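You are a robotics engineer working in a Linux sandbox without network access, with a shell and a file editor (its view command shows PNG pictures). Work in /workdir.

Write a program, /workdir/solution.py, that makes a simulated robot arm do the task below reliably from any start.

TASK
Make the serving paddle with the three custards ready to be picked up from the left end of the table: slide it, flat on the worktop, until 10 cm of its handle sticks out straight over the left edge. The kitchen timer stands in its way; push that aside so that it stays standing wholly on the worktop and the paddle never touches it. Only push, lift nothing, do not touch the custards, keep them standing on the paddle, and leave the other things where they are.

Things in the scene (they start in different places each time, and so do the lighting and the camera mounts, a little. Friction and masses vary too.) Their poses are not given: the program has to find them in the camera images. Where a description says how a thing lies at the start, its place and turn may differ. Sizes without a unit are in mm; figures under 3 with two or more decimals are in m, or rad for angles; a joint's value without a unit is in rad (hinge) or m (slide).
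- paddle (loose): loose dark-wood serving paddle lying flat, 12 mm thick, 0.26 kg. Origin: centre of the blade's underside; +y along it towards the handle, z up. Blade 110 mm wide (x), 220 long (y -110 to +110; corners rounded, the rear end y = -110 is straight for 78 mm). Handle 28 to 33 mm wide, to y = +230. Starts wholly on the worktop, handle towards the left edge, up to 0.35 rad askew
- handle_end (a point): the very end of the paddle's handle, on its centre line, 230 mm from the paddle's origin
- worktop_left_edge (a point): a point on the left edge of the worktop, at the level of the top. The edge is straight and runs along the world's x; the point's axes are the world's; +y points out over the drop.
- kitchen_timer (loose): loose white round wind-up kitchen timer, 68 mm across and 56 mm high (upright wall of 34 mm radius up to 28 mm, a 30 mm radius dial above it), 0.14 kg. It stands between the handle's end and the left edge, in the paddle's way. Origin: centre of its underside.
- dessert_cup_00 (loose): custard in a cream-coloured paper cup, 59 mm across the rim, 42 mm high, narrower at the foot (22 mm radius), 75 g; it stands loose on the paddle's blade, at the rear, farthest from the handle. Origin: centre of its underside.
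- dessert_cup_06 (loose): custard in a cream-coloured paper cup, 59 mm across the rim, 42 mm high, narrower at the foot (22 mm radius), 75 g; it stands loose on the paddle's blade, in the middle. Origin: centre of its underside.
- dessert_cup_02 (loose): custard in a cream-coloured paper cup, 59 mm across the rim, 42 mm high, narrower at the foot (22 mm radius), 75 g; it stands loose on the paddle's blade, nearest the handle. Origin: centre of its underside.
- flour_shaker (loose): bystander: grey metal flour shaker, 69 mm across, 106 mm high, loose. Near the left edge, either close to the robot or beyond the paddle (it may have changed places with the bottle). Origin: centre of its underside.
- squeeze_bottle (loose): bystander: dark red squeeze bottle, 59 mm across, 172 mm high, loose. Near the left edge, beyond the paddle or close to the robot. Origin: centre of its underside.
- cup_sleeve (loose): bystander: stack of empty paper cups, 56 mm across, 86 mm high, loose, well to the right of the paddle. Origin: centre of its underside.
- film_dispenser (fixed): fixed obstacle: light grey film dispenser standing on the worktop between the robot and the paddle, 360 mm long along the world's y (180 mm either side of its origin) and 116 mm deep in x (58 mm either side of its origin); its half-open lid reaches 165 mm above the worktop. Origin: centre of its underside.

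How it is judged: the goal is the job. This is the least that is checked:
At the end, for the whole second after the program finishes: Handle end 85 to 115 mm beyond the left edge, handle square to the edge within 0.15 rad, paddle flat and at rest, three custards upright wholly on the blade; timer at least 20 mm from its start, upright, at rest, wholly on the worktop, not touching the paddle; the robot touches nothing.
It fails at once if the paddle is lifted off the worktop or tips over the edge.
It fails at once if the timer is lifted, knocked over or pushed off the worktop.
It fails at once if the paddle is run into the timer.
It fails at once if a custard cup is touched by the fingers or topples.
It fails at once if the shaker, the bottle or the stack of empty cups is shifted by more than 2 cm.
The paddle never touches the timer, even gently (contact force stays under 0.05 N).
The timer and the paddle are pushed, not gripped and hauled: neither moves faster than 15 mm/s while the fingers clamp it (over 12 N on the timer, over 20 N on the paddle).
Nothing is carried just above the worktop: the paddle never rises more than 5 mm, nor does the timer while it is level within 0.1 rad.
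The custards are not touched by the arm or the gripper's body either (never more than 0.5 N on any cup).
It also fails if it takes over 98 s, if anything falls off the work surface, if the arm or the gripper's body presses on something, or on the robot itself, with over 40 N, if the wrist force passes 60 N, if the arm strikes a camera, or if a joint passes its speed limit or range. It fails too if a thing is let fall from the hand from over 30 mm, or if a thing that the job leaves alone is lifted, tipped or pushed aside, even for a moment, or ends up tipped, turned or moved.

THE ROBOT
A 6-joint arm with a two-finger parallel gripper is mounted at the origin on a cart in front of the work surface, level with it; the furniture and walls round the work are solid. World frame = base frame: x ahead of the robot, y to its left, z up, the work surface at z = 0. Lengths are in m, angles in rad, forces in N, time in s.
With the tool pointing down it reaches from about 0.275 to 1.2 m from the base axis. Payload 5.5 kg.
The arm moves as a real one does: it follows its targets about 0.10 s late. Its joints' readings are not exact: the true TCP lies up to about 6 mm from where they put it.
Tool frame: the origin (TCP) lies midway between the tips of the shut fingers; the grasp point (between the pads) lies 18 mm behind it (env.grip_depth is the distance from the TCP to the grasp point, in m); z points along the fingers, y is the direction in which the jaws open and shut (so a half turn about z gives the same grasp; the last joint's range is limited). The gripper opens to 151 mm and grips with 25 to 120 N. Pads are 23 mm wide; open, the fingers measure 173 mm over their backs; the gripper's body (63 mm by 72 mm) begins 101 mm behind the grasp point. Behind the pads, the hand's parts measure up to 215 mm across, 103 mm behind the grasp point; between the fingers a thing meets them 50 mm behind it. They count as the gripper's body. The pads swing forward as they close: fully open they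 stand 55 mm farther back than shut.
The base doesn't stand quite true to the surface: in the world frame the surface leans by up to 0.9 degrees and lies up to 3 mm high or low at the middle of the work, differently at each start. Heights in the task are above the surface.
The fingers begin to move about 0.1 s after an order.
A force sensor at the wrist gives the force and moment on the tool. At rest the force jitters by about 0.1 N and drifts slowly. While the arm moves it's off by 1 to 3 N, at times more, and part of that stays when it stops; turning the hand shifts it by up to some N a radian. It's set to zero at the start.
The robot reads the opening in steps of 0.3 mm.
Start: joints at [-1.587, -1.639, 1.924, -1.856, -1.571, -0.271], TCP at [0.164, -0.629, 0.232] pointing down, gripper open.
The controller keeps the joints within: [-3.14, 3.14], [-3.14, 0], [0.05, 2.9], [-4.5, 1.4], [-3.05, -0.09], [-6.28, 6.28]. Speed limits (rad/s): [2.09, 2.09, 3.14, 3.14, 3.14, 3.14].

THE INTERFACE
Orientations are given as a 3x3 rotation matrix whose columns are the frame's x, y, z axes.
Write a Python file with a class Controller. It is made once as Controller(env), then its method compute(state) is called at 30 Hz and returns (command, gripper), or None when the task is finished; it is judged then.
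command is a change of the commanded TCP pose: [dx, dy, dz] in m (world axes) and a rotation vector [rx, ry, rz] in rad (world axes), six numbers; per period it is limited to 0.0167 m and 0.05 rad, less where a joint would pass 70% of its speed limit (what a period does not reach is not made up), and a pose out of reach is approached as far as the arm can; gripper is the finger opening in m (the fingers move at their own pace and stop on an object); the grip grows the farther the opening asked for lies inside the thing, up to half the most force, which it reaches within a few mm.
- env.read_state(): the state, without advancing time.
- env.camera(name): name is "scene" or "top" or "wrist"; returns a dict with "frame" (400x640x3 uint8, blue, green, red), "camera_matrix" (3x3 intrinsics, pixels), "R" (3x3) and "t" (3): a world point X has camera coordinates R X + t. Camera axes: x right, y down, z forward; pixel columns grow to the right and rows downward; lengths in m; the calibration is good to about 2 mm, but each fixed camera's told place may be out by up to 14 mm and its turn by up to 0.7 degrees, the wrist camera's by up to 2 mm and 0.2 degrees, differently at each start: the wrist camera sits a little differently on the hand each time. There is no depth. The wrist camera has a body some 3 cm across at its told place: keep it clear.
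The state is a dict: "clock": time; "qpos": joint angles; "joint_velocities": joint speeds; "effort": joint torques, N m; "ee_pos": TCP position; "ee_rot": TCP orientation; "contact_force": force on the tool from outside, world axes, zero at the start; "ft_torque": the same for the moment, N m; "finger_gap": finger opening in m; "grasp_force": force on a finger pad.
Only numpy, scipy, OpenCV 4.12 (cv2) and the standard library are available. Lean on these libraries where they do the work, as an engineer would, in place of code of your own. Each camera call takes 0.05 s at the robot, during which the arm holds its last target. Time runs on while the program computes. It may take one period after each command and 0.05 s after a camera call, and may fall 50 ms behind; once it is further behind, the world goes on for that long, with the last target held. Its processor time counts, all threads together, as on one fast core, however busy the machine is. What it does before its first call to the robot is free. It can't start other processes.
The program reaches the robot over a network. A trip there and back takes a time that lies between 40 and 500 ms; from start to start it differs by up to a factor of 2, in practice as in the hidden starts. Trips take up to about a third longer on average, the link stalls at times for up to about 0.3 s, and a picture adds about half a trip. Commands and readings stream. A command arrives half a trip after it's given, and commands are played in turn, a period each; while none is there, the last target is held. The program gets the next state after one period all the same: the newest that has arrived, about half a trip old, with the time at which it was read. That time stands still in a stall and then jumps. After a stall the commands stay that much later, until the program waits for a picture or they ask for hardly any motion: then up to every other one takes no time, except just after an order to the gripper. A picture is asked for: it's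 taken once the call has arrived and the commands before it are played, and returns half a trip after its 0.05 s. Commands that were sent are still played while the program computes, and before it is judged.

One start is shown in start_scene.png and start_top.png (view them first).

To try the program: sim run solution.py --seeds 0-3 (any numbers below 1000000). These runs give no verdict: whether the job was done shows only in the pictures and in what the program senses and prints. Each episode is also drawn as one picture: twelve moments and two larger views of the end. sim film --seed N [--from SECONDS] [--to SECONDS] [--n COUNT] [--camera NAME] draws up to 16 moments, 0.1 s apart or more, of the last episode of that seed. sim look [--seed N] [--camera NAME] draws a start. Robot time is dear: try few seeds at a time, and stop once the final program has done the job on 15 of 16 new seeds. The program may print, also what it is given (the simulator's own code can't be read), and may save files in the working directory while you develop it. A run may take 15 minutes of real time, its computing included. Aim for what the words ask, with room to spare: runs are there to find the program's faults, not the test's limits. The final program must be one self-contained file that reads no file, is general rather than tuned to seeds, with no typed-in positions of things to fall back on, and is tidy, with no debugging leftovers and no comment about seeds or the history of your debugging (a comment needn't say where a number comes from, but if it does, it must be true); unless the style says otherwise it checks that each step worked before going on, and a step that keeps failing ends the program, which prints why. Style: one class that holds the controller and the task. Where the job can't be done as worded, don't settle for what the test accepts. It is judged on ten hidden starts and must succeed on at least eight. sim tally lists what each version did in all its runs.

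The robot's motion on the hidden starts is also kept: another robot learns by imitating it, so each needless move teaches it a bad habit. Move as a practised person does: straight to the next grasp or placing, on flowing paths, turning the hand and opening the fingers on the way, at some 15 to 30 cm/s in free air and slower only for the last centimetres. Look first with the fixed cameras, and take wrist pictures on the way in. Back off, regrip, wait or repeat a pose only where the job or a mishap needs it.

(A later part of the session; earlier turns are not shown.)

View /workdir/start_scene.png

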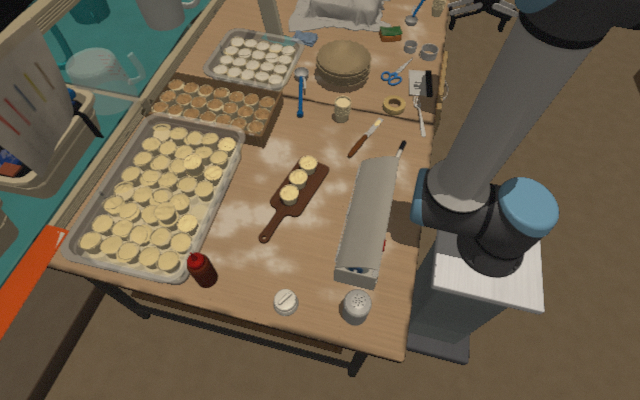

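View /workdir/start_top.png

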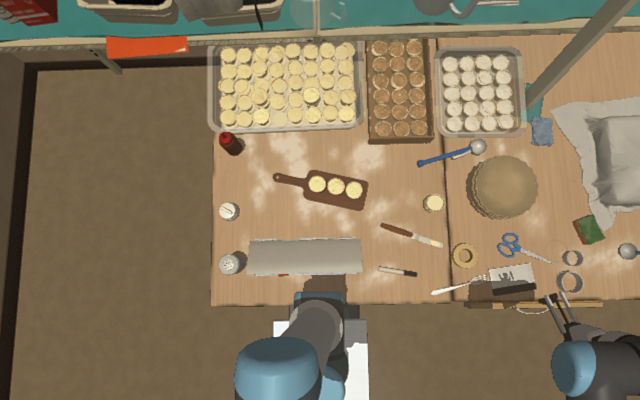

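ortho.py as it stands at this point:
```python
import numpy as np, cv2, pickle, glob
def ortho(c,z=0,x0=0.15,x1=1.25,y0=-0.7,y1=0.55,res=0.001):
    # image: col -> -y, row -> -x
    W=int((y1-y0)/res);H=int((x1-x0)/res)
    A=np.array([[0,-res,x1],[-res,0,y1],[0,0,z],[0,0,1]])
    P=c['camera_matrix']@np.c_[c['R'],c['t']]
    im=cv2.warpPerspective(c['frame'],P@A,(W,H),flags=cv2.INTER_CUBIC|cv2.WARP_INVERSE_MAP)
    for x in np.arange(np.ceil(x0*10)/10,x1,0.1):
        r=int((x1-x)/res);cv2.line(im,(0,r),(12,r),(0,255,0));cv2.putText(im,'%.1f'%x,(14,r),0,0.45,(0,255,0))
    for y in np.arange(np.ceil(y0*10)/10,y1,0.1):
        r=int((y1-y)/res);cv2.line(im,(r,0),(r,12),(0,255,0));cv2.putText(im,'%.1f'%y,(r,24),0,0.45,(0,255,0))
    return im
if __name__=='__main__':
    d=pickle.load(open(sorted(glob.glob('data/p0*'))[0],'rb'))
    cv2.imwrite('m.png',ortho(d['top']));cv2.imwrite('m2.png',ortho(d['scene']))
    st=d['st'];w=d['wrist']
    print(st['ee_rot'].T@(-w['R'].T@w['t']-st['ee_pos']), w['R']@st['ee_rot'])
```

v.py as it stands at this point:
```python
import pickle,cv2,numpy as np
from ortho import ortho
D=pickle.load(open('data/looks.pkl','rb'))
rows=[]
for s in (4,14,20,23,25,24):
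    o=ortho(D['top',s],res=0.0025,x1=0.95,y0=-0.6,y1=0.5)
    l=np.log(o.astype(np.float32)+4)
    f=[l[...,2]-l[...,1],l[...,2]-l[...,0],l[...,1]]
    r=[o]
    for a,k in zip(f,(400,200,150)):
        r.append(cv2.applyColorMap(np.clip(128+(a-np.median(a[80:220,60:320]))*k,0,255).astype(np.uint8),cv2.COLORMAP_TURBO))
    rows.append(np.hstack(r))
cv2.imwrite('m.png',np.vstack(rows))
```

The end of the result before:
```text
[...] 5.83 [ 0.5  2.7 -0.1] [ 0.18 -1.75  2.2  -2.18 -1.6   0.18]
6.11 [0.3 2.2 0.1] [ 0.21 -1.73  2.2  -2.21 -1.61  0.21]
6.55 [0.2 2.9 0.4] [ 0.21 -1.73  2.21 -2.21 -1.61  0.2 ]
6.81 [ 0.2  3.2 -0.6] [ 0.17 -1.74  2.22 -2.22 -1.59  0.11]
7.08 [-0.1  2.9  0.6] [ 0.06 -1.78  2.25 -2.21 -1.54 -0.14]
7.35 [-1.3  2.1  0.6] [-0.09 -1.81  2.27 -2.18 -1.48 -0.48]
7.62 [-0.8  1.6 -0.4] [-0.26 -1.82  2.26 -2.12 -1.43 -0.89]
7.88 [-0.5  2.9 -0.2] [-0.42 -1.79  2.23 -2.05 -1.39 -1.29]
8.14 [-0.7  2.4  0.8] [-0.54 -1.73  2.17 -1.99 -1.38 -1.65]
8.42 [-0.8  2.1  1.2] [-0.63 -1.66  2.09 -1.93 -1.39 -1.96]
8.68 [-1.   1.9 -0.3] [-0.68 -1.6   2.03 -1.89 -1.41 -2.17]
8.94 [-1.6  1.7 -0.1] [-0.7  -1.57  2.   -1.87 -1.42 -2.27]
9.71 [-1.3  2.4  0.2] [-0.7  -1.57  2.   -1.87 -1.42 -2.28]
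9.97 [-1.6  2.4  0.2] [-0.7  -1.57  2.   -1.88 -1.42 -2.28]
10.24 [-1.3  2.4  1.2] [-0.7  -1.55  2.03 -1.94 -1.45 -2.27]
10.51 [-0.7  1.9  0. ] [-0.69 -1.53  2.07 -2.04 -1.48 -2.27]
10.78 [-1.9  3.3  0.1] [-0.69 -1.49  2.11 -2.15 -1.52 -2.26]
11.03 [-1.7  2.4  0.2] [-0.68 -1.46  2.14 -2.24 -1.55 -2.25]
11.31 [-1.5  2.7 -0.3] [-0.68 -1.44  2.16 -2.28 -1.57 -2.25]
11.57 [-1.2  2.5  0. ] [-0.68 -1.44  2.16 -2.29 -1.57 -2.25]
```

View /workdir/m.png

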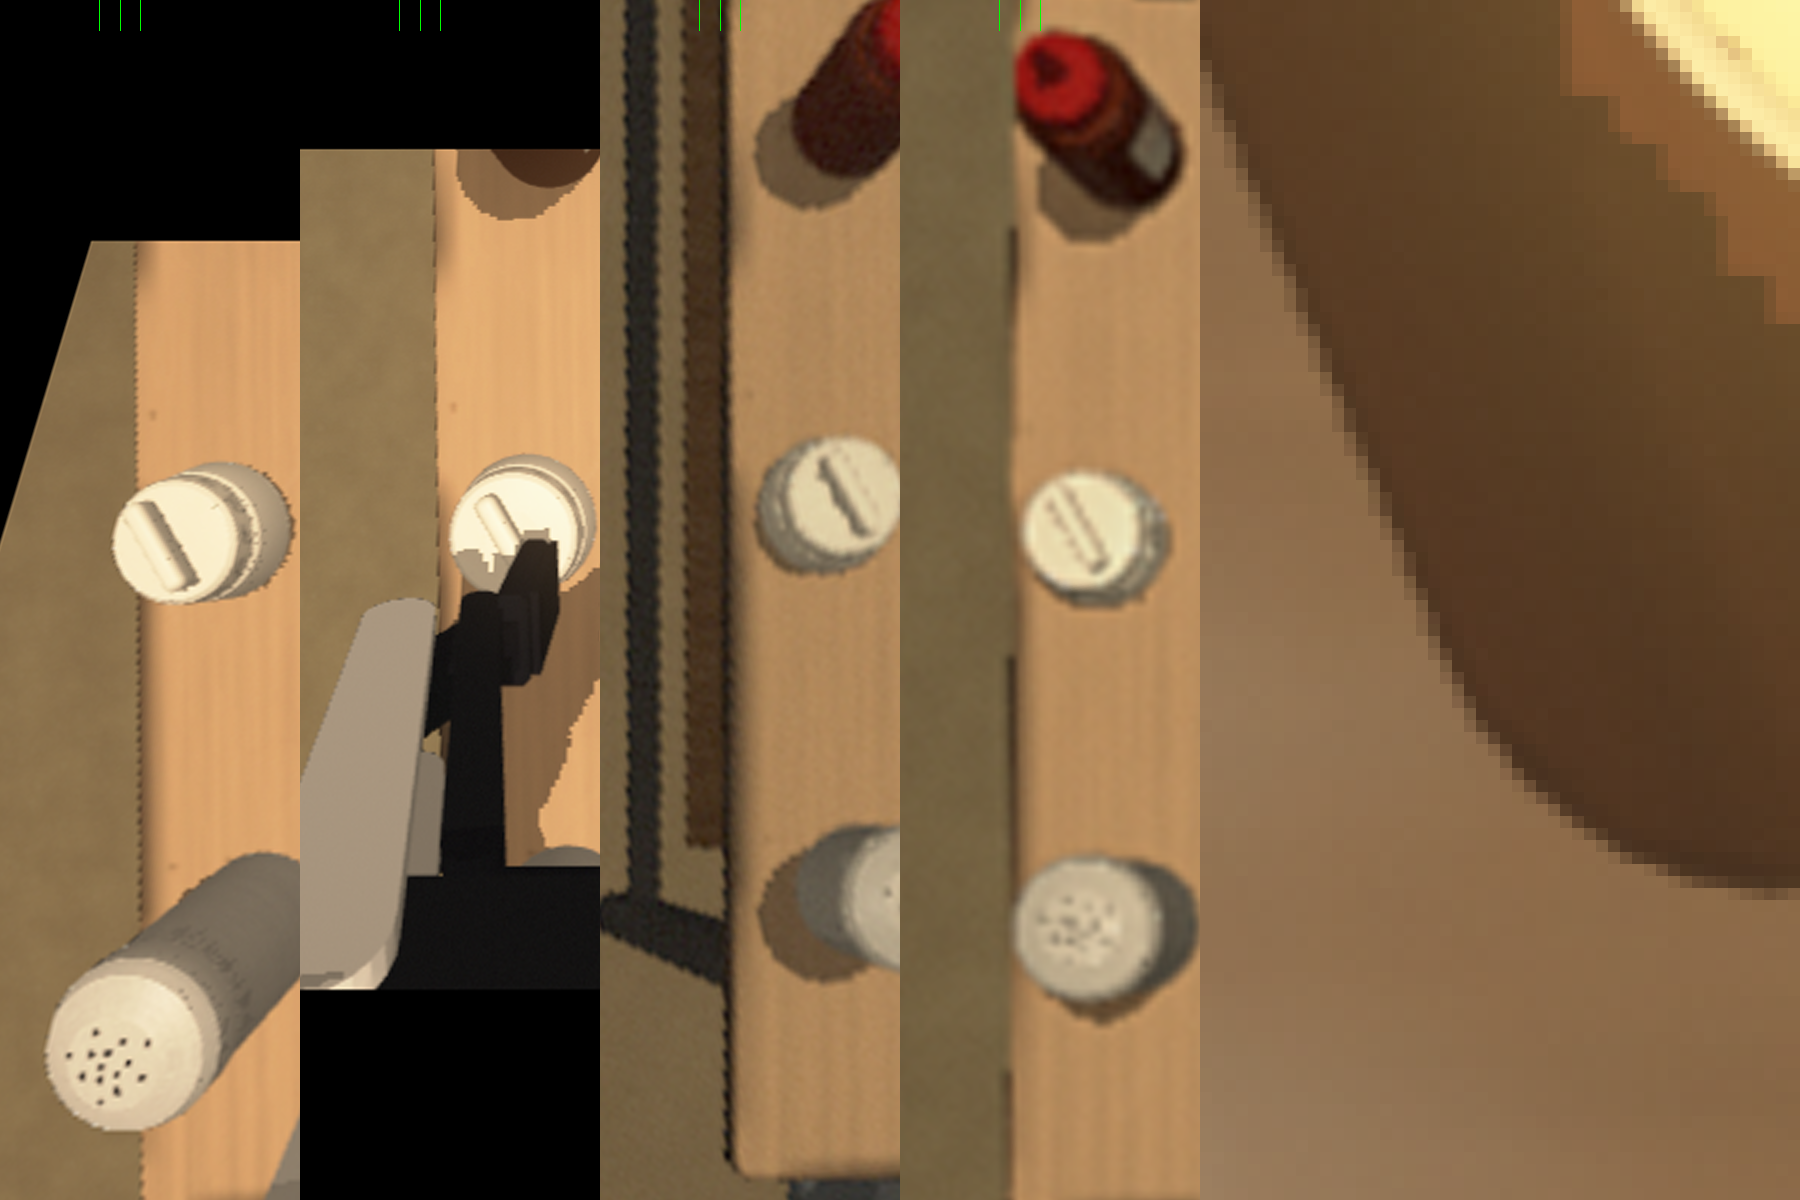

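```bash
cd /workdir; cat > solution.py <<'E'
"""Push the kitchen timer aside, then slide the serving paddle to the left edge.

Both things are pushed with the two fingers held apart: the timer sits in the
notch between them, and the paddle's rear end rests on both, so that it follows
the hand along a gentle curve.  The top camera gives the layout; the wrist camera
gives exact places and the worktop's height.

Points in the plane are complex numbers x + iy.  A paddle pose is (origin, turn),
with turn = 0 when the handle points along +y.  A hand pose is the row
[x, y, z, yaw, lean]: yaw is the heading of the tool's x axis (the camera's side),
and lean tips the top of the hand towards that side.
"""
import cv2
import numpy as np
from scipy.ndimage import gaussian_filter1d
from scipy.optimize import least_squares
from scipy.spatial import cKDTree
from scipy.spatial.transform import Rotation

PERIOD = 1 / 30

# Things.  Round ones are given as (height, radius) rings.
THICKNESS, BLADE_HALF_WIDTH, BLADE_HALF_LENGTH, CORNER = 0.012, 0.055, 0.110, 0.016
HANDLE_END, HANDLE_RADIUS = 0.230, 0.0165
CUP_SEATS = 1j * np.array([-0.068, 0.0, 0.068])
CUP = np.array([(0.012, 0.022), (0.054, 0.0295)])
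TIMER = np.array([(0.0, 0.034), (0.028, 0.034), (0.044, 0.030), (0.056, 0.0)])
SHAKER = np.array([(0.0, 0.0345), (0.095, 0.0345), (0.106, 0.022)])
BOTTLE = np.array([(0.0, 0.0295), (0.120, 0.0295), (0.150, 0.019), (0.172, 0.003)])
STACK = np.array([(0.0, 0.024), (0.086, 0.028)])
TIMER_RADIUS = TIMER[0, 1]
DISPENSER_HALF, DISPENSER_HEIGHT, DISPENSER_LID = 0.058 + 0.180j, 0.165, 0.12
TRAY_HEIGHT, UTENSIL_HEIGHT = 0.12, 0.025

# The hand.
OPEN_GAP, TIMER_GAP = 0.151, 0.034
PAD_HALF_WIDTH, LINK_LENGTH = 0.0115, 0.080
CAMERA_IN_TOOL = np.array([0.099, 0.015, -0.222])

# The job.
OVERHANG, OVERHANG_TOLERANCE, SQUARE_TOLERANCE = 0.100, 0.009, 0.10
TIMER_TIP_HEIGHT, PADDLE_TIP_HEIGHT = 0.012, 0.0045
TIMER_STANDOFF = 0.012
SURVEY_HEIGHT, HOVER_HEIGHT = 0.26, 0.10
PIVOT = 0.04j           # the point of the pushed paddle that does not slip sideways
MAX_CURVATURE = 2.4     # 1/m, at which the paddle still rests on both fingers
FREE_SPEED, PUSH_SPEED, CONTACT_SPEED, TURN_RATE = 0.29, 0.10, 0.03, 1.15
FREE_ACCEL, PUSH_ACCEL = 0.8, 0.25
DRAG_FORCE, BLOCKED_FORCE = 6.0, 22.0
ATTEMPTS = 3


class Controller:
    def __init__(self, env):
        self.env = env
        self.state = None
        self.pose = None                    # commanded hand pose
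        self.rotation = None                # commanded tool orientation
        self.gap = OPEN_GAP
        self.plane = (0j, 0.0, 0j)          # worktop: a point, its height, the gradient
        self.top_to_world = (1 + 0j, 0j)    # corrects the top camera: p -> a p + b
        self.outline, self.normals = self.paddle_outline()
        self.steps = self.task()

    def compute(self, state):
        self.state = state
        if self.pose is None:
            self.rotation = np.array(state["ee_rot"])
            yaw = np.arctan2(self.rotation[1, 0], self.rotation[0, 0])
            self.pose = np.r_[state["ee_pos"], yaw, 0.0]
        try:
            pose = next(self.steps, None)
        except RuntimeError as reason:
            print(f"Stopped: {reason}")
            return None
        if pose is None:
            return None
        rotation = self.tool_rotation(pose[3], pose[4])
        turn = Rotation.from_matrix(rotation @ self.rotation.T).as_rotvec()
        command = np.r_[pose[:3] - self.pose[:3], turn]
        self.pose, self.rotation = pose, rotation
        return command, self.gap

    # ------------------------------------------------------------------ the task

    def task(self):
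        self.read_layout(self.picture("top"))
        self.stance = self.choose_stance()
        push = self.plan_timer_push()
        yield from self.follow(self.route(self.survey_pose(), arrive_level=True))
        push = self.survey(push)
        yield from self.clear_timer(push)
        yield from self.deliver_paddle()

    def clear_timer(self, push):
        """Push the timer out of the way; end above the paddle's rear end."""
        start = self.timer
        for _ in range(ATTEMPTS):
            yield from self.push_timer(push)
            self.gap = self.stance[0]
            yield from self.follow(self.route(self.hover_pose(), back_off=-push / abs(push)))
            self.timer = self.timer_from_top(self.timer + push / 2, abs(push) / 2 + 0.04)
            moved = abs(self.timer - start)
            room = self.plan_paddle_path()[2]
            if moved > 0.028 and room > 0.012:
                print(f"Timer pushed {moved * 1e3:.0f} mm; the paddle will pass it by {room * 1e3:.0f} mm.")
                return
            push = self.plan_timer_push()
        raise RuntimeError("the timer is still in the paddle's way")

    def push_timer(self, push):
        heading = push / abs(push)
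        touch = self.timer - heading * self.timer_reach()
        along = np.linspace(-TIMER_STANDOFF, abs(push), 120)
        xy = touch + heading * along
        z = self.surface(xy) + TIMER_TIP_HEIGHT - self.tip_setback(TIMER_GAP)
        stroke = self.hand_poses(xy, z, self.timer_yaw(heading), 0.0)
        self.gap = TIMER_GAP
        yield from self.follow(self.route(stroke[0]), stroke, TIMER_STANDOFF + 0.004)

    def deliver_paddle(self):
        """From above the paddle's rear end, push until the handle sticks out as asked."""
        self.paddle_from_wrist(self.paddle)
        for _ in range(ATTEMPTS):
            yield from self.push_paddle()
            ahead = 1j * np.exp(1j * self.paddle[1])
            yield from self.follow(self.route(self.hover_pose(), back_off=-ahead))
            self.paddle_from_wrist(self.paddle)
            overhang = self.handle_end(*self.paddle).imag - self.edge
            if overhang > OVERHANG - OVERHANG_TOLERANCE:
                self.confirm(overhang)
                return
        raise RuntimeError("the paddle does not follow the fingers")

    def push_paddle(self):
        """One push, with a look half-way; gives up there if the paddle has slipped off."""
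        gap, lean, standoff = self.stance
        origins, turns, _ = self.plan_paddle_path()
        seat = self.paddle_seat(gap, lean)
        stroke = self.pushing_poses(origins, turns, seat, gap, lean)
        entry = self.pushing_poses(origins[:1], turns[:1], seat - 1j * standoff, gap, lean)
        approach = self.route(entry[0])
        long_way = abs(origins[-1] - origins[0]) > 0.15
        stop = len(origins) // 2 if long_way else len(origins) - 1
        yield from self.follow(approach, np.r_[entry, stroke[:stop + 1]], standoff + 0.003)
        self.paddle = origins[stop], turns[stop]
        if not long_way:
            return

        self.paddle_from_wrist(self.paddle)
        origin, turn = self.paddle
        held = (complex(*self.pose[:2]) - origin) * np.exp(-1j * turn)
        twist = self.pose[3] - np.pi / 2 - turn
        if abs(held - seat) > 0.012 or abs(twist) > 0.06:
            print("The paddle has slipped on the fingers; setting them again.")
            return
        origins, turns, _ = self.plan_paddle_path()
        stroke = self.pushing_poses(origins, turns, held, gap, lean)
        stroke[:, 3] += twist
        stroke[:, 2] += (self.pose[2] - stroke[0, 2]) * np.exp(-abs(origins - origin) / 0.02)
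        yield from self.follow(stroke=stroke)
        self.paddle = origins[-1], turns[-1]

    def confirm(self, overhang):
        """Check the result, with the scene camera as a second witness."""
        view = self.picture("scene")
        origin, turn = self.paddle
        seen = self.fit_paddle(view, self.match_paddle(view, origin, 0.06 + 0.06j, [turn]))[0]
        end = self.handle_end(*seen)
        witness = end.imag - self.find_edge(view, end.real, self.edge - 0.05, self.edge + 0.05)
        cups, scores = self.find_cups(view, seen)
        print(f"Handle {overhang * 1e3:.0f} mm over the edge (scene camera: {witness * 1e3:.0f} mm), "
              f"{turn:+.3f} rad from square.")
        if max(abs(overhang - OVERHANG), abs(witness - OVERHANG)) > 0.015 or abs(turn) > SQUARE_TOLERANCE:
            raise RuntimeError("the paddle does not lie as asked")
        if min(scores) < 0.3 or max(self.paddle_distance(cups, 0j, 0.0)) > -CUP[0, 1]:
            raise RuntimeError("the three custards are not seen standing on the blade")
        print("Done.")

    # ------------------------------------------------------------------ looking

    def read_layout(self, view):
        """Find everything in the top camera's picture."""
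        turns = np.linspace(-0.4, 0.4, 9)
        below = complex(*view["centre"][:2])
        self.paddle = self.fit_paddle(view, self.match_paddle(view, below + 0.2, 0.3 + 0.4j, turns))[0]
        origin = self.paddle[0]
        self.cups = self.find_cups(view, self.paddle)[0]
        end = self.handle_end(*self.paddle)
        self.edge = self.find_edge(view, origin.real, end.imag, end.imag + 0.55)
        self.dispenser = self.find_dispenser(view)
        self.tray_x = self.find_tray(view)

        left = self.grid(self.dispenser.real - 0.16, self.tray_x, origin.imag + 0.08, self.edge - 0.02, 0.005)
        left = left[(self.paddle_distance(left, *self.paddle) > 0.025)
                    & (self.box_distance(left - self.dispenser, DISPENSER_HALF) > 0.02)]
        bottle = self.find_round(view, "bottle", BOTTLE, left, red=True)
        left = left[abs(left - bottle) > 0.06]
        front = self.dispenser.real + DISPENSER_HALF.real
        lane = left[left.real > front]
        if bottle.real > front:
            shaker = self.find_round(view, "shaker", SHAKER, left[left.real < front])
            self.timer = self.find_round(view, "timer", TIMER, lane[abs(lane - shaker) > 0.065])
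        else:
            one = self.find_round(view, "timer", TIMER, lane)
            other = self.find_round(view, "shaker", SHAKER, lane[abs(lane - one) > 0.065])
            near, far = sorted((one, other), key=np.real)
            self.timer = self.find_round(view, "timer", TIMER, self.around(near, 0.02))
            shaker = self.find_round(view, "shaker", SHAKER, self.around(far, 0.025))

        right = self.grid(front + 0.05, self.tray_x - 0.08, origin.imag - 0.55, origin.imag - 0.1, 0.005)
        right = right[self.paddle_distance(right, *self.paddle) > 0.025]
        stack = self.find_round(view, "stack of cups", STACK, right, least=0.0)
        self.bystanders = [(bottle, BOTTLE), (shaker, SHAKER), (stack, STACK)]
        self.utensils = self.find_utensils(view)

    def survey(self, push):
        """Measure paddle, timer and edge from the wrist, and move the layout to match."""
        view = self.picture("wrist")
        origin, timer = self.paddle[0], self.timer
        guess = self.match_paddle(view, origin, 0.05 + 0.05j, [self.paddle[1]])
        self.paddle, self.plane = self.fit_paddle(view, guess, height_doubt=0.01, slope_doubt=0.01)
        shift = self.paddle[0] - origin
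        self.timer = self.find_round(view, "timer", TIMER, self.around(timer + shift, 0.025))
        edge = self.edge + (self.timer - timer).imag
        self.edge = self.find_edge(view, self.timer.real, edge - 0.025, edge + 0.025)

        a = (self.timer - self.paddle[0]) / (timer - origin)
        b = self.timer - a * timer
        self.top_to_world = a, b
        self.bystanders = [(a * centre + b, rings) for centre, rings in self.bystanders]
        self.dispenser = a * self.dispenser + b
        self.utensils = a * self.utensils + b
        self.tray_x += (self.timer - timer).real
        return a * push

    def timer_from_top(self, near, reach):
        a, b = self.top_to_world
        view = self.picture("top")
        places = self.around((near - b) / a, reach)
        for centre, _ in self.bystanders:
            places = places[abs(a * places + b - centre) > 0.055]
        return a * self.find_round(view, "timer", TIMER, places) + b

    def paddle_from_wrist(self, guess):
        view = self.picture("wrist")
        self.paddle, self.plane = self.fit_paddle(view, guess, height_doubt=0.005, slope_doubt=0.002)

    def picture(self, name):
        """Take a picture and add what the finders use."""
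        view = dict(self.env.camera(name), name=name)
        view["colour"] = view["frame"].astype(np.float32)
        blue, green, red = cv2.split(np.log(view["colour"] + 4))
        view["redness"] = red - 0.6 * green - 0.4 * blue    # hardly changed by shadows
        view["brightness"] = green
        view["centre"] = -view["R"].T @ view["t"]
        view["matrix"] = view["camera_matrix"] @ np.c_[view["R"], view["t"]]
        view["rows"] = view["frame"].shape[0]
        if name == "wrist":
            tip = self.pose[:3] + self.rotation @ [PAD_HALF_WIDTH, 0, -self.tip_setback(self.gap)]
            view["rows"] = self.project(view, complex(*tip[:2]), tip[2]).imag - 6
        return view

    def ground(self, view, xy):
        """Height of the worktop as this camera sees it."""
        return self.surface(xy) if view["name"] == "wrist" else np.zeros(np.shape(xy))

    @staticmethod
    def project(view, xy, z):
        u, v, w = (m[0] * np.real(xy) + m[1] * np.imag(xy) + (m[2] * z + m[3]) for m in view["matrix"])
        return u / w + 1j * (v / w)

    @staticmethod
    def sample(image, pixels):
        return cv2.remap(image, pixels.real.astype(np.float32), pixels.imag.astype(np.float32),
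                         cv2.INTER_LINEAR, borderMode=cv2.BORDER_REPLICATE)

    @staticmethod
    def pixel_size(view):
        return view["centre"][2] / view["camera_matrix"][0, 0]

    def match_paddle(self, view, near, reach, turns):
        """Rough paddle pose: the best match of a dark red shape on a paler ground."""
        step, half = 0.004, 0.14 + 0.252j
        span = reach + half
        area = near + self.grid(-span.real, span.real, -span.imag, span.imag, step)
        pixels = self.project(view, area, self.ground(view, near) + THICKNESS)
        wood = self.sample(view["redness"] - 0.3 * view["brightness"], pixels)
        wood = np.clip(wood - np.median(wood), -0.1, 0.4)
        wood[pixels.imag > view["rows"]] = 0
        patch = self.grid(-half.real, half.real, -half.imag, half.imag, step)
        best = []
        for turn in turns:
            distance = self.paddle_distance(patch, 0j, turn)
            template = (-np.sign(distance) * (abs(distance) < 0.012)).astype(np.float32)
            _, score, _, (column, row) = cv2.minMaxLoc(cv2.matchTemplate(wood, template, cv2.TM_CCORR))
            best.append((score, area[row, column] - patch[0, 0], turn))
        return max(best, key=lambda entry: entry[0])[1:]

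    def fit_paddle(self, view, guess, height_doubt=1e-5, slope_doubt=1e-5):
        """Fit the paddle's outline to the picture; returns its pose and the plane it lies on.

        The doubts say how far the plane may move from the one known so far.
        """
        slope = self.plane[2] if view["name"] == "wrist" else 0j
        anchor = guess[0] - 1j * BLADE_HALF_LENGTH * np.exp(1j * guess[1])
        prior = np.array([guess[0].real, guess[0].imag, guess[1],
                          self.ground(view, anchor), slope.real, slope.imag])
        doubt = np.array([0.05, 0.05, 0.3, height_doubt, slope_doubt, slope_doubt])

        def pixels(q, outward=0.0):
            spin = np.exp(1j * q[2])
            xy = complex(q[0], q[1]) + (self.outline + outward * self.normals) * spin
            z = q[3] + q[4] * (xy - anchor).real + q[5] * (xy - anchor).imag
            wall_seen = ((complex(*view["centre"][:2]) - xy) * np.conj(self.normals * spin)).real > 0
            return self.project(view, xy, z + np.where(wall_seen, 0.001, THICKNESS - 0.001))

        q = prior
        for reach in (0.012, 0.005, 0.0):
            at = pixels(q)
            normal = pixels(q, 0.001) - at
            normal /= abs(normal)
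            edge, found = self.wood_edges(view, at, normal, 2.5 + reach / self.pixel_size(view))
            if found.sum() < 25:
                raise RuntimeError(f"the {view['name']} camera does not show the paddle")

            def residuals(q):
                miss = ((pixels(q) - edge) * np.conj(normal)).real[found]
                return np.r_[miss / 0.3, (q - prior) / doubt]

            fit = least_squares(residuals, q, loss="cauchy" if reach < 0.01 else "soft_l1",
                                x_scale=np.minimum(doubt, 0.003), max_nfev=10)
            q = fit.x
        if np.mean(abs(fit.fun[:-6]) < 3) < 0.6:
            raise RuntimeError(f"the paddle's outline does not fit the {view['name']} camera's picture")
        return (complex(q[0], q[1]), q[2]), (anchor, q[3], complex(q[4], q[5]))

    def wood_edges(self, view, at, normal, reach):
        """Where, along each normal, the dark wood ends, and whether it was found."""
        offsets = np.arange(-reach - 1, reach + 1.01, 0.5)
        line = at[:, None] + normal[:, None] * offsets
        wood = self.sample(view["redness"], line) - 0.15 * self.sample(view["brightness"], line)
        drop = np.minimum(wood[:, :-4] - wood[:, 4:], 0.3) - 0.03 * abs(offsets[2:-2]) / reach
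        edge = at + normal * offsets[2:-2][drop.argmax(axis=1)]
        offsets = np.arange(-2, 2.01, 0.5)
        for _ in range(2):
            level = self.sample(view["colour"], edge[:, None] + normal[:, None] * offsets).sum(axis=2)
            rise = np.maximum(np.diff(level), 1e-3) ** 2
            edge = edge + normal * (rise @ (offsets[1:] - 0.25)) / rise.sum(axis=1)
        inside = ((edge.real > 4) & (edge.real < view["frame"].shape[1] - 5)
                  & (edge.imag > 4) & (edge.imag < view["rows"] - 4))
        return edge, inside & (drop.max(axis=1) > 0.06) & (level[:, -1] - level[:, 0] > 15)

    def round_steps(self, view, rings, places):
        """Rise in redness across the silhouette of an upright round thing at each place."""
        below, height = complex(*view["centre"][:2]), view["centre"][2]
        base = float(self.ground(view, places.mean()))
        grow = (height - base) / (height - base - rings[:, 0])
        outward = np.exp(2j * np.pi * np.arange(24) / 24).astype(np.complex64)
        offset = (places - below).astype(np.complex64)[:, None]
        along = (offset * outward.conj()).real
        extent = np.stack([np.float32(g) * (along + np.float32(r)) for g, r in zip(grow, rings[:, 1])])
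        ring = extent.argmax(axis=0)
        rim = below + grow[ring] * (offset + rings[ring, 1] * outward)
        across = 1.2 * self.pixel_size(view) * outward
        outer, inner = self.project(view, rim + across, base), self.project(view, rim - across, base)
        rise = self.sample(view["redness"], outer) - self.sample(view["redness"], inner)
        return rise * (outer.imag < view["rows"])

    def locate_round(self, view, rings, places, sign=1):
        """Best place for a round thing, and the share of its silhouette that shows there."""
        def score(places, full):
            return np.tanh(sign * self.round_steps(view, rings, places) / full).mean(axis=1)

        best = places[score(places, 0.06).argmax()]
        fine = self.around(best, 0.005, 0.0005)
        best = fine[score(fine, 0.15).argmax()]
        return best, score(np.array([best]), 0.06)[0]

    def find_round(self, view, name, rings, places, red=False, least=0.35):
        best, score = self.locate_round(view, rings, places, -1 if red else 1) if len(places) else (0j, -1)
        if score < least:
            raise RuntimeError(f"the {view['name']} camera does not show the {name}")
        return best

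    def find_cups(self, view, paddle):
        """The custards' places in the paddle's frame, and how clearly each shows."""
        origin, spin = paddle[0], np.exp(1j * paddle[1])
        found = [self.locate_round(view, CUP, self.around(origin + seat * spin, 0.02, 0.003))
                 for seat in CUP_SEATS]
        return np.array([(place - origin) / spin for place, _ in found]), [score for _, score in found]

    def find_edge(self, view, x, low, high):
        """y of the worktop's left edge near x: the long straight drop in brightness."""
        step = self.pixel_size(view) / 2
        area = self.grid(x - 0.15, x + 0.15, low, high, step)[:, ::4]
        pixels = self.project(view, area, self.ground(view, area))
        level = self.sample(view["frame"], pixels).astype(np.float32).sum(axis=2)
        drop = np.log(level[:-4] + 12) - np.log(level[4:] + 12)
        shown = ((pixels.imag > 0) & (pixels.imag < view["rows"])).all(axis=0)
        profile = np.median(drop[:, shown], axis=1) if shown.sum() > 10 else np.zeros(1)
        if profile.max() < 0.06:
            raise RuntimeError(f"the {view['name']} camera does not show the left edge")
        return area[2 + gaussian_filter1d(profile, 1).argmax(), 0].imag

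    def find_dispenser(self, view):
        """Centre of the grey rectangle between the robot and the paddle."""
        origin, step = self.paddle[0], 0.003
        area = self.grid(origin.real - 0.5, origin.real, self.edge - 0.8, self.edge, step)
        grey = -self.sample(view["redness"], self.project(view, area, DISPENSER_LID))
        grey = np.clip(grey - np.median(grey), 0, 0.15)
        half = DISPENSER_HALF + 0.012 + 0.012j
        patch = self.grid(-half.real, half.real, -half.imag, half.imag, step)
        distance = self.box_distance(patch, DISPENSER_HALF)
        template = np.where(distance < 0, 1, 0).astype(np.float32)
        _, score, _, (column, row) = cv2.minMaxLoc(cv2.matchTemplate(grey, template, cv2.TM_CCOEFF_NORMED))
        if score < 0.4:
            raise RuntimeError("the top camera does not show the film dispenser")
        return area[row, column] - patch[0, 0]

    def find_tray(self, view):
        """x at which the bare wood ends beyond the paddle."""
        x = self.paddle[0].real
        area = self.grid(x + 0.07, x + 0.45, self.edge - 0.45, self.edge - 0.03, 0.003)
        redness = np.percentile(self.sample(view["redness"], self.project(view, area, 0.0)), 80, axis=0)
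        covered = redness < redness[:10].mean() - 0.06
        return area[0, covered.argmax() if covered.any() else -1].real

    def find_utensils(self, view):
        """Points covered by the red or blue handles of things lying near the paddle."""
        origin = self.paddle[0]
        area = self.grid(origin.real - 0.25, origin.real + 0.25, origin.imag - 0.25, origin.imag + 0.1, 0.004)
        redness = self.sample(view["redness"], self.project(view, area, 0.008))
        redness -= np.median(redness)
        marked = ((redness > 0.14) | (redness < -0.5)) & (self.paddle_distance(area, *self.paddle) > 0.008)
        return area[cv2.morphologyEx(marked.astype(np.uint8), cv2.MORPH_OPEN, np.ones((2, 2))) > 0]

    # ------------------------------------------------------------------ geometry

    @staticmethod
    def grid(x0, x1, y0, y1, step):
        return np.arange(x0, x1 + step / 2, step) + 1j * np.arange(y0, y1 + step / 2, step)[:, None]

    def around(self, centre, reach, step=0.004):
        return centre + self.grid(-reach, reach, -reach, reach, step).ravel()

    def surface(self, xy):
        anchor, height, slope = self.plane
        return height + ((xy - anchor) * np.conj(slope)).real

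    @staticmethod
    def box_distance(xy, half):
        x, y = abs(xy.real) - half.real, abs(xy.imag) - half.imag
        return np.hypot(np.maximum(x, 0), np.maximum(y, 0)) + np.minimum(np.maximum(x, y), 0)

    def paddle_distance(self, xy, origin, turn):
        local = (xy - origin) * np.exp(-1j * turn)
        blade = self.box_distance(local, complex(BLADE_HALF_WIDTH - CORNER, BLADE_HALF_LENGTH - CORNER))
        handle = abs(local - 1j * np.clip(local.imag, 0, HANDLE_END - HANDLE_RADIUS))
        return np.minimum(blade - CORNER, handle - HANDLE_RADIUS)

    @staticmethod
    def handle_end(origin, turn):
        return origin + 1j * HANDLE_END * np.exp(1j * turn)

    @staticmethod
    def paddle_outline():
        """Points on the paddle's outline, bar its shoulders, with their outward normals."""
        flat = BLADE_HALF_WIDTH - CORNER
        corner = np.exp(-1j * np.linspace(0.2, np.pi / 2 - 0.2, 5))
        cap = np.exp(1j * np.linspace(0.1, np.pi / 2 - 0.15, 5))
        parts = [(np.linspace(0.002, flat, 10) - 1j * BLADE_HALF_LENGTH, -1j),
                 (complex(flat, CORNER - BLADE_HALF_LENGTH) + CORNER * corner, corner),
                 (BLADE_HALF_WIDTH + 1j * np.linspace(CORNER - BLADE_HALF_LENGTH, 0.084, 45), 1),
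                 (np.linspace(0.0142 + 0.140j, 0.0163 + 0.208j, 12), 1),
                 (1j * (HANDLE_END - HANDLE_RADIUS) + HANDLE_RADIUS * cap, cap)]
        points = np.concatenate([p for p, _ in parts])
        normals = np.concatenate([n * np.ones_like(p) for p, n in parts])
        return np.r_[points, -points.conj()], np.r_[normals, -normals.conj()]

    @staticmethod
    def tool_rotation(yaw, lean):
        return Rotation.from_euler("ZY", [yaw, lean]).as_matrix() @ np.diag([1.0, -1.0, -1.0])

    @staticmethod
    def hand_poses(xy, z, yaw, lean):
        return np.stack(np.broadcast_arrays(np.real(xy), np.imag(xy), z, yaw, lean), axis=-1)

    @staticmethod
    def tip_setback(gap):
        """How far behind the TCP the finger tips stand at this opening."""
        return LINK_LENGTH - np.sqrt(LINK_LENGTH ** 2 - (gap / 2) ** 2)

    def hand_points(self, poses, gap):
        """Points on the fingers, links, body and camera: places and heights over the worktop."""
        side, tip = gap / 2, self.tip_setback(gap)
        pad = PAD_HALF_WIDTH
        rods = [((pad, side, tip), (pad, side, tip + 0.038), 3),
                ((pad, side + 0.011, tip), (pad, side + 0.011, tip + 0.038), 3),
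                ((0.014, side + 0.003, tip + 0.044), (0.014, 0.007, 0.120), 6),
                ((0.014, side + 0.020, tip + 0.048), (0.021, side + 0.024, tip + 0.055), 2),
                ((0.021, side + 0.015, tip + 0.061), (0.021, 0.015, 0.142), 5),
                ((0.021, side + 0.033, tip + 0.063), (0.021, 0.033, 0.146), 5),
                ((0.032, 0.036, 0.119), (0.032, 0.036, 0.180), 3),
                ((0.032, 0.0, 0.119), (0.032, 0.0, 0.180), 2)]
        quarter = np.concatenate([np.linspace(*rod) for rod in rods])
        camera = CAMERA_IN_TOOL * [1, -1, -1] + 0.02 * np.r_[np.eye(3)[:2], -np.eye(3)]
        ahead, across, up = np.concatenate(
            [quarter * [i, j, 1] for i in (1, -1) for j in (1, -1)] + [camera]).T
        x, y, z, yaw, lean = np.moveaxis(poses[..., None], -2, 0)
        place = x + 1j * y
        xy = place + (ahead * np.cos(lean) + up * np.sin(lean) + 1j * across) * np.exp(1j * yaw)
        return xy, z - self.surface(place) + up * np.cos(lean) - ahead * np.sin(lean)

    def clearance(self, xy, z, timer=False, paddle=False):
        """Distance of points from the fixtures and bystanders, and from timer and paddle if asked."""
        posts = self.bystanders + ([(self.timer, TIMER)] if timer else [])
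        room = np.minimum(
            np.maximum(self.box_distance(xy - self.dispenser, DISPENSER_HALF), z - DISPENSER_HEIGHT),
            np.maximum(self.tray_x - xy.real, z - TRAY_HEIGHT))
        if paddle:
            origin, turn = self.paddle
            posts = posts + [(origin + cup * np.exp(1j * turn), CUP) for cup in self.cups]
        for centre, rings in posts:
            room = np.minimum(room, np.maximum(abs(xy - centre) - rings[:, 1].max(), z - rings[-1, 0]))
        low = np.broadcast_to(z, xy.shape) < UTENSIL_HEIGHT
        if len(self.utensils) and low.any():
            tree = cKDTree(np.c_[self.utensils.real, self.utensils.imag])
            near = tree.query(np.c_[xy[low].real, xy[low].imag], distance_upper_bound=0.04)[0]
            room[low] = np.minimum(room[low], near)
        return room

    def hand_clearance(self, poses, gap, timer=True, blade=True):
        """Least distance of the hand from things in each pose; timer and blade can be left out."""
        xy, z = self.hand_points(poses, gap)
        room = self.clearance(xy, z, timer, paddle=True)
        if blade:
            room = np.minimum(room, np.maximum(self.paddle_distance(xy, *self.paddle), z - THICKNESS))
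        return room.min(axis=-1)

    # ------------------------------------------------------------------ planning

    @staticmethod
    def crowding(room, wanted):
        """Cost of having less room than wanted."""
        return (np.maximum(wanted - room, 0) / wanted) ** 2

    def survey_pose(self):
        """A pose on the way to the timer from which the wrist camera sees paddle, timer and edge."""
        origin, turn = self.paddle
        xs = np.r_[(origin + self.outline * np.exp(1j * turn)).real, self.timer.real + np.array([-0.045, 0.045])]
        camera = complex((xs.min() + xs.max()) / 2 + 0.10, max(self.edge - 0.28, origin.imag + 0.1))
        return self.hand_poses(camera - complex(*CAMERA_IN_TOOL[:2]).conjugate(), SURVEY_HEIGHT, 0.0, 0.0)

    def hover_pose(self):
        gap, lean, standoff = self.stance
        pose = self.pushing_poses(*self.paddle, self.paddle_seat(gap, lean) - 1j * standoff, gap, lean)
        return pose + [0, 0, HOVER_HEIGHT, 0, 0]

    def paddle_seat(self, gap, lean):
        """The TCP's place in the paddle's frame when the pads rest on its rear end."""
        return -1j * (BLADE_HALF_LENGTH + PAD_HALF_WIDTH * np.cos(lean) + self.tip_setback(gap) * np.sin(lean)
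                      + (THICKNESS - PADDLE_TIP_HEIGHT) * np.tan(lean))

    def pushing_poses(self, origins, turns, seat, gap, lean):
        xy = origins + seat * np.exp(1j * turns)
        z = PADDLE_TIP_HEIGHT + PAD_HALF_WIDTH * np.sin(lean) - self.tip_setback(gap) * np.cos(lean)
        return self.hand_poses(xy, self.surface(xy) + z, np.pi / 2 + turns, lean)

    def choose_stance(self):
        """Opening, lean and standoff behind the paddle: upright unless something stands close."""
        options = []
        for gap in (0.060, 0.072, 0.084):
            for lean in np.arange(0, 0.43, 0.06):
                for standoff in (0.009, 0.005):
                    seat = self.paddle_seat(gap, lean) - 1j * np.array([0, standoff])
                    room = self.hand_clearance(self.pushing_poses(*self.paddle, seat, gap, lean), gap, blade=False)
                    cost = 10 * self.crowding(room.min(), 0.014) + lean + 5 * gap - 100 * standoff
                    options.append((cost, room.min(), (gap, lean, standoff)))
        _, room, stance = min(options)
        if room < 0.002:
            raise RuntimeError("there is no room for the fingers behind the paddle")
        return stance

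    def paddle_paths(self, count):
        """Curves that bring the paddle square to the edge: origins, turns, and a cost for each."""
        origin, turn = self.paddle
        pivot = origin + PIVOT * np.exp(1j * turn)
        goal = self.edge + OVERHANG
        way = max(goal - HANDLE_END + PIVOT.imag - pivot.imag, 0.002)
        span, bend = (a.reshape(-1, 1) for a in np.meshgrid(
            np.maximum(way * np.array([0.4, 0.6, 0.8, 0.95]), abs(turn) / MAX_CURVATURE + 0.002),
            np.linspace(-0.24, 0.24, 17)))
        curvature = (abs(turn) + 4 * abs(bend)) / span
        span, bend, curvature = (a[curvature <= MAX_CURVATURE][:, None] for a in (span, bend, curvature))
        length = np.full_like(span, way)
        for _ in range(3):
            u = np.minimum(length * np.linspace(0, 1, count) / span, 1)
            turns = (turn + 4 * bend * u) * (1 - u)
            strides = 1j * np.exp(0.5j * (turns[:, 1:] + turns[:, :-1])) * length / (count - 1)
            origins = pivot + np.c_[0 * length, strides.cumsum(axis=1)] - PIVOT * np.exp(1j * turns)
            length = np.maximum(length + goal - self.handle_end(origins, turns)[:, -1:].imag, 0.002)

        gap, lean, _ = self.stance
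        some = slice(None, None, max(count // 16, 1))
        rim = origins[:, some, None] + self.outline[::5] * np.exp(1j * turns[:, some, None])
        hand = self.pushing_poses(origins[:, some], turns[:, some], self.paddle_seat(gap, lean), gap, lean)
        cost = 0.03 * curvature[:, 0] ** 2
        for room in (self.clearance(rim, 0.0), self.clearance(*self.hand_points(hand, gap))):
            crowding = self.crowding(room.min(axis=2), 0.025)
            cost += 3 * (crowding.max(axis=1) + crowding.mean(axis=1))
        return origins, turns, cost

    def passing_room(self, timers, origins, turns):
        """Least gap between a timer and the paddle or the fingers: one row a timer, one column a path."""
        local = (timers[:, None, None] - origins) * np.exp(-1j * turns)
        fingers = self.box_distance(local + 0.12j, complex(self.stance[0] / 2 + 0.03, 0.025))
        return np.minimum(self.paddle_distance(local, 0j, 0.0), fingers).min(axis=2) - TIMER_RADIUS

    def plan_paddle_path(self):
        """The best curve from the paddle's present pose, and its room to the timer."""
        origins, turns, cost = self.paddle_paths(97)
        room = self.passing_room(np.array([self.timer]), origins, turns)[0]
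        best = (cost + 6 * self.crowding(room, 0.030)).argmin()
        return origins[best], turns[best], room[best]

    @staticmethod
    def timer_reach():
        """Distance from the TCP to the timer's centre when it sits between the pads' edges."""
        return PAD_HALF_WIDTH + np.sqrt(TIMER_RADIUS ** 2 - (TIMER_GAP / 2) ** 2)

    @staticmethod
    def timer_yaw(heading):
        """Of the two hand turns that push this way, the one nearer to that for the paddle."""
        return (np.angle(heading) + np.pi / 4) % np.pi - np.pi / 4

    def plan_timer_push(self):
        """The shortest straight push that is safe and leaves the paddle a good way out."""
        headings = np.exp(2j * np.pi * np.arange(36) / 36)[:, None]
        along = np.arange(0, 0.21, 0.015)
        timers = self.timer + headings * along
        tcp = timers - headings * (self.timer_reach() + TIMER_STANDOFF * (along == 0))
        hand = self.hand_poses(tcp, self.surface(tcp) + TIMER_TIP_HEIGHT, self.timer_yaw(headings), 0.0)
        hand_room = np.minimum.accumulate(self.hand_clearance(hand, TIMER_GAP, timer=False), axis=1)
        room = np.minimum.reduce([self.clearance(timers, 0.0), self.paddle_distance(timers, *self.paddle),
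                                  self.edge - timers.imag]) - TIMER_RADIUS
        least_room = np.minimum.accumulate(room[:, 1:], axis=1)
        cost = (along[1:] * 2 + 4 * self.crowding(hand_room[:, 1:], 0.022)
                + 4 * self.crowding(least_room, 0.020) + 2 * self.crowding(room[:, 1:], 0.030))
        usable = (along[1:] > 0.04) & (hand_room[:, 1:] > 0.003) & (least_room > np.minimum(room[:, :1], 0.004))
        if not usable.any():
            raise RuntimeError("there is no room to push the timer")
        ends, cost = timers[:, 1:][usable], cost[usable]
        origins, turns, path_cost = self.paddle_paths(17)
        passing = self.passing_room(ends, origins, turns)
        total = cost[:, None] + path_cost + 6 * self.crowding(passing, 0.036)
        return ends[total.min(axis=1).argmin()] - self.timer

    # ------------------------------------------------------------------ moving

    def route(self, goal, back_off=0j, arrive_level=False):
        """The lowest smooth curve to the goal that keeps the hand clear of everything.

        It leaves backwards and upwards after a push, and comes down from above.
        """
        start = self.pose
        u = np.linspace(0, 1, 81)[:, None]
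        weights = np.hstack([c * u ** k * (1 - u) ** (6 - k) for k, c in enumerate((1, 6, 15, 20, 15, 6, 1))])
        if arrive_level:
            return start + (goal - start) * u
        away = 0.012 * np.array([back_off.real, back_off.imag, 0, 0, 0])
        goal_room = self.hand_clearance(goal, self.gap)
        options = []
        for apex in np.arange(0.03, 0.36, 0.04):
            top = max(apex, min(start[2], goal[2]))
            rise, fall = start + away, goal.copy()
            rise[2], fall[2] = max(top, start[2]), max(top, goal[2])
            if not back_off:
                rise += 0.3 * (fall - rise)
            lead = start + away + [0, 0, 0.004, 0, 0] if back_off else (start + rise) / 2
            late = fall + 0.5 * (goal - fall)
            path = weights @ np.array([start, lead, rise, (rise + fall) / 2, fall, late, goal])
            some = path[2::2]
            from_ends = np.minimum(np.linalg.norm(some[:, :3] - start[:3], axis=1) * 0.2 if back_off else 1,
                                   np.linalg.norm(some[:, :3] - goal[:3], axis=1) * 0.1 + goal_room)
            shortfall = (np.minimum(from_ends, 0.03) - self.hand_clearance(some, self.gap)).max()
            if shortfall < 0.004:
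                return path
            options.append((shortfall + 0.02 * apex, path))
        return min(options, key=lambda option: option[0])[1]

    def follow(self, free=None, stroke=None, creep=0.0):
        """Move along a path in free air and then a pushing stroke, whose first `creep` metres are slow."""
        parts = [part for part in (free, stroke) if part is not None]
        path = np.concatenate(parts)
        moves = np.diff(path, axis=0)
        lengths = np.maximum(np.linalg.norm(moves[:, :3], axis=1),
                             np.linalg.norm(moves[:, 3:], axis=1) * FREE_SPEED / TURN_RATE)
        knots = np.r_[0, np.cumsum(lengths)]
        s = np.linspace(0, knots[-1], int(knots[-1] / 0.001) + 3)
        stroke_start = 0.0 if free is None else knots[len(free) - 1]
        speed, accel = np.full_like(s, FREE_SPEED), np.full_like(s, FREE_ACCEL)
        if stroke is not None:
            pushing = s >= stroke_start
            speed[pushing], accel[pushing] = PUSH_SPEED, PUSH_ACCEL
            speed[(s > stroke_start - 0.008) & (s < stroke_start + creep)] = CONTACT_SPEED
        speed[[0, -1]] = 0
        for i in range(1, len(s)):
            speed[i] = min(speed[i], np.sqrt(speed[i - 1] ** 2 + 2 * accel[i] * s[1]))
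        for i in range(len(s) - 2, -1, -1):
            speed[i] = min(speed[i], np.sqrt(speed[i + 1] ** 2 + 2 * accel[i] * s[1]))
        times = np.r_[0, np.cumsum(2 * s[1] / (speed[1:] + speed[:-1]))]
        progress = np.interp(np.arange(-2 * PERIOD, times[-1] + 3 * PERIOD, PERIOD), times, s)
        poses = np.stack([np.interp(progress, knots, column) for column in path.T], axis=1)
        poses = gaussian_filter1d(poses, 1.2, axis=0, mode="nearest", radius=2)

        rest_force, lift = np.array(self.state["contact_force"]), 0.0
        for pose, done in zip(poses[1:], progress[1:]):
            force = self.state["contact_force"] - rest_force
            if np.linalg.norm(force[:2]) > BLOCKED_FORCE:
                raise RuntimeError("the hand is blocked")
            if done >= stroke_start and force[2] > DRAG_FORCE:
                lift = min(lift + 0.0002, 0.004)    # the tips are dragging on the worktop
            yield pose + [0, 0, lift, 0, 0]
E
cat > off.py <<'E'
import pickle,cv2,numpy as np,time,sys
import solution as S
from ortho import ortho
D=pickle.load(open('data/looks.pkl','rb'))
class Env:
    def camera(s,n): return D[n,s.seed]
def draw(c,im,push=None):
    px=lambda p:(int((0.55-p.imag)/0.0025*8),int((0.9-p.real)/0.0025*8))
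    def circ(p,r,col): cv2.circle(im,px(p),int(r/0.0025*8),col,1,cv2.LINE_AA,3)
    for p,r in c.bystanders: circ(p,r[:,1].max(),(255,0,0) if r is S.SHAKER else (0,255,255))
    circ(c.timer,0.034,(0,255,0))
    o,t=c.paddle
    for p in c.cups: circ(o+p*np.exp(1j*t),0.022,(255,0,255))
    for p in o+c.outline[::2]*np.exp(1j*t): circ(p,0.001,(0,255,0))
    for p in c.utensils: circ(p,0.0005,(255,255,255))
    cv2.rectangle(im,px(c.dispenser-S.DISPENSER_HALF),px(c.dispenser+S.DISPENSER_HALF),(0,0,255),1,8,3)
    cv2.line(im,px(0.1+1j*c.edge),px(1+1j*c.edge),(0,0,255),1,8,3);cv2.line(im,px(c.tray_x+0.5j),px(c.tray_x-0.2j),(0,0,255),1,8,3)
ims=[]
seeds=range(int(sys.argv[1]),int(sys.argv[2])) if len(sys.argv)==3 else [int(a) for a in sys.argv[1].split(',')]
for seed in seeds:
    e=Env();e.seed=seed;c=S.Controller(e)
    sc=[];lr=c.locate_round
    def spy(v,r,p,s=1):
        a=lr(v,r,p,s);sc.append(round(float(a[1]),2));return a
    c.locate_round=spy
    im=ortho(D['top',seed],res=0.0025,x0=0.2,x1=0.9,y0=-0.53,y1=0.55);cv2.putText(im,str(seed),(40,270),0,0.7,(0,255,0),2)
    try:
        t0=time.process_time();c.read_layout(c.picture('top'));t1=time.process_time()
        draw(c,im)
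        c.stance=c.choose_stance();g,l,so=c.stance
        sr=c.hand_clearance(c.pushing_poses(*c.paddle,c.paddle_seat(g,l)-1j*np.array([0,so]),g,l),g,blade=False).min()
        push=c.plan_timer_push();t2=time.process_time()
        h=push/abs(push);tc=c.timer-h*c.timer_reach()+h*np.linspace(-0.012,abs(push),20)
        hr=c.hand_clearance(c.hand_poses(tc,0.012,c.timer_yaw(h),0),S.TIMER_GAP,timer=False).min()
        tt=c.timer+push*np.linspace(0.1,1,10);tr=np.minimum(c.clearance(tt,0.),np.minimum(c.paddle_distance(tt,*c.paddle),c.edge-tt.imag)).min()-0.034
        px=lambda p:(int((0.55-p.imag)/0.0025),int((0.9-p.real)/0.0025))
        cv2.arrowedLine(im,px(tc[0]),px(c.timer+push),(255,255,255),1);c.timer+=push;cv2.circle(im,px(c.timer),14,(255,255,255),1)
        t3=time.process_time();O,T,room=c.plan_paddle_path();t4=time.process_time()
        for k in (32,64,96): cv2.polylines(im,[np.array([px(p) for p in O[k]+np.r_[c.outline[:77],c.outline[77:][::-1]]*np.exp(1j*T[k])])],True,(255,255,0),1)
        pr=c.clearance(O[:,None]+c.outline*np.exp(1j*T[:,None]),0.).min()
        kap=(abs(np.diff(T))/abs(np.diff(O+S.PIVOT*np.exp(1j*T)))).max()
        print(seed,'t %.2f %.2f %.2f'%(t1-t0,t2-t1,t4-t3),'edge %.3f tray %.3f disp %.3f %.3f'%(c.edge,c.tray_x,c.dispenser.real,c.dispenser.imag),'st',np.round(c.stance,3),'room %.0f | push %.0f hand %.0f tim %.0f | pass %.0f pad %.0f k %.1f'%(sr*1e3,abs(push)*1e3,hr*1e3,tr*1e3,room*1e3,pr*1e3,kap),sc)
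    except RuntimeError as ex: print(seed,'FAIL',ex,sc)
    ims.append(im)
while len(ims)%4: ims.append(ims[0]*0)
for k in range(0,len(ims),24): cv2.imwrite(f'm{k//24}.png',np.vstack([np.hstack(ims[i:i+4]) for i in range(k,min(k+24,len(ims)),4)]))
E
OMP_NUM_THREADS=1 python3 off.py 0 48
```

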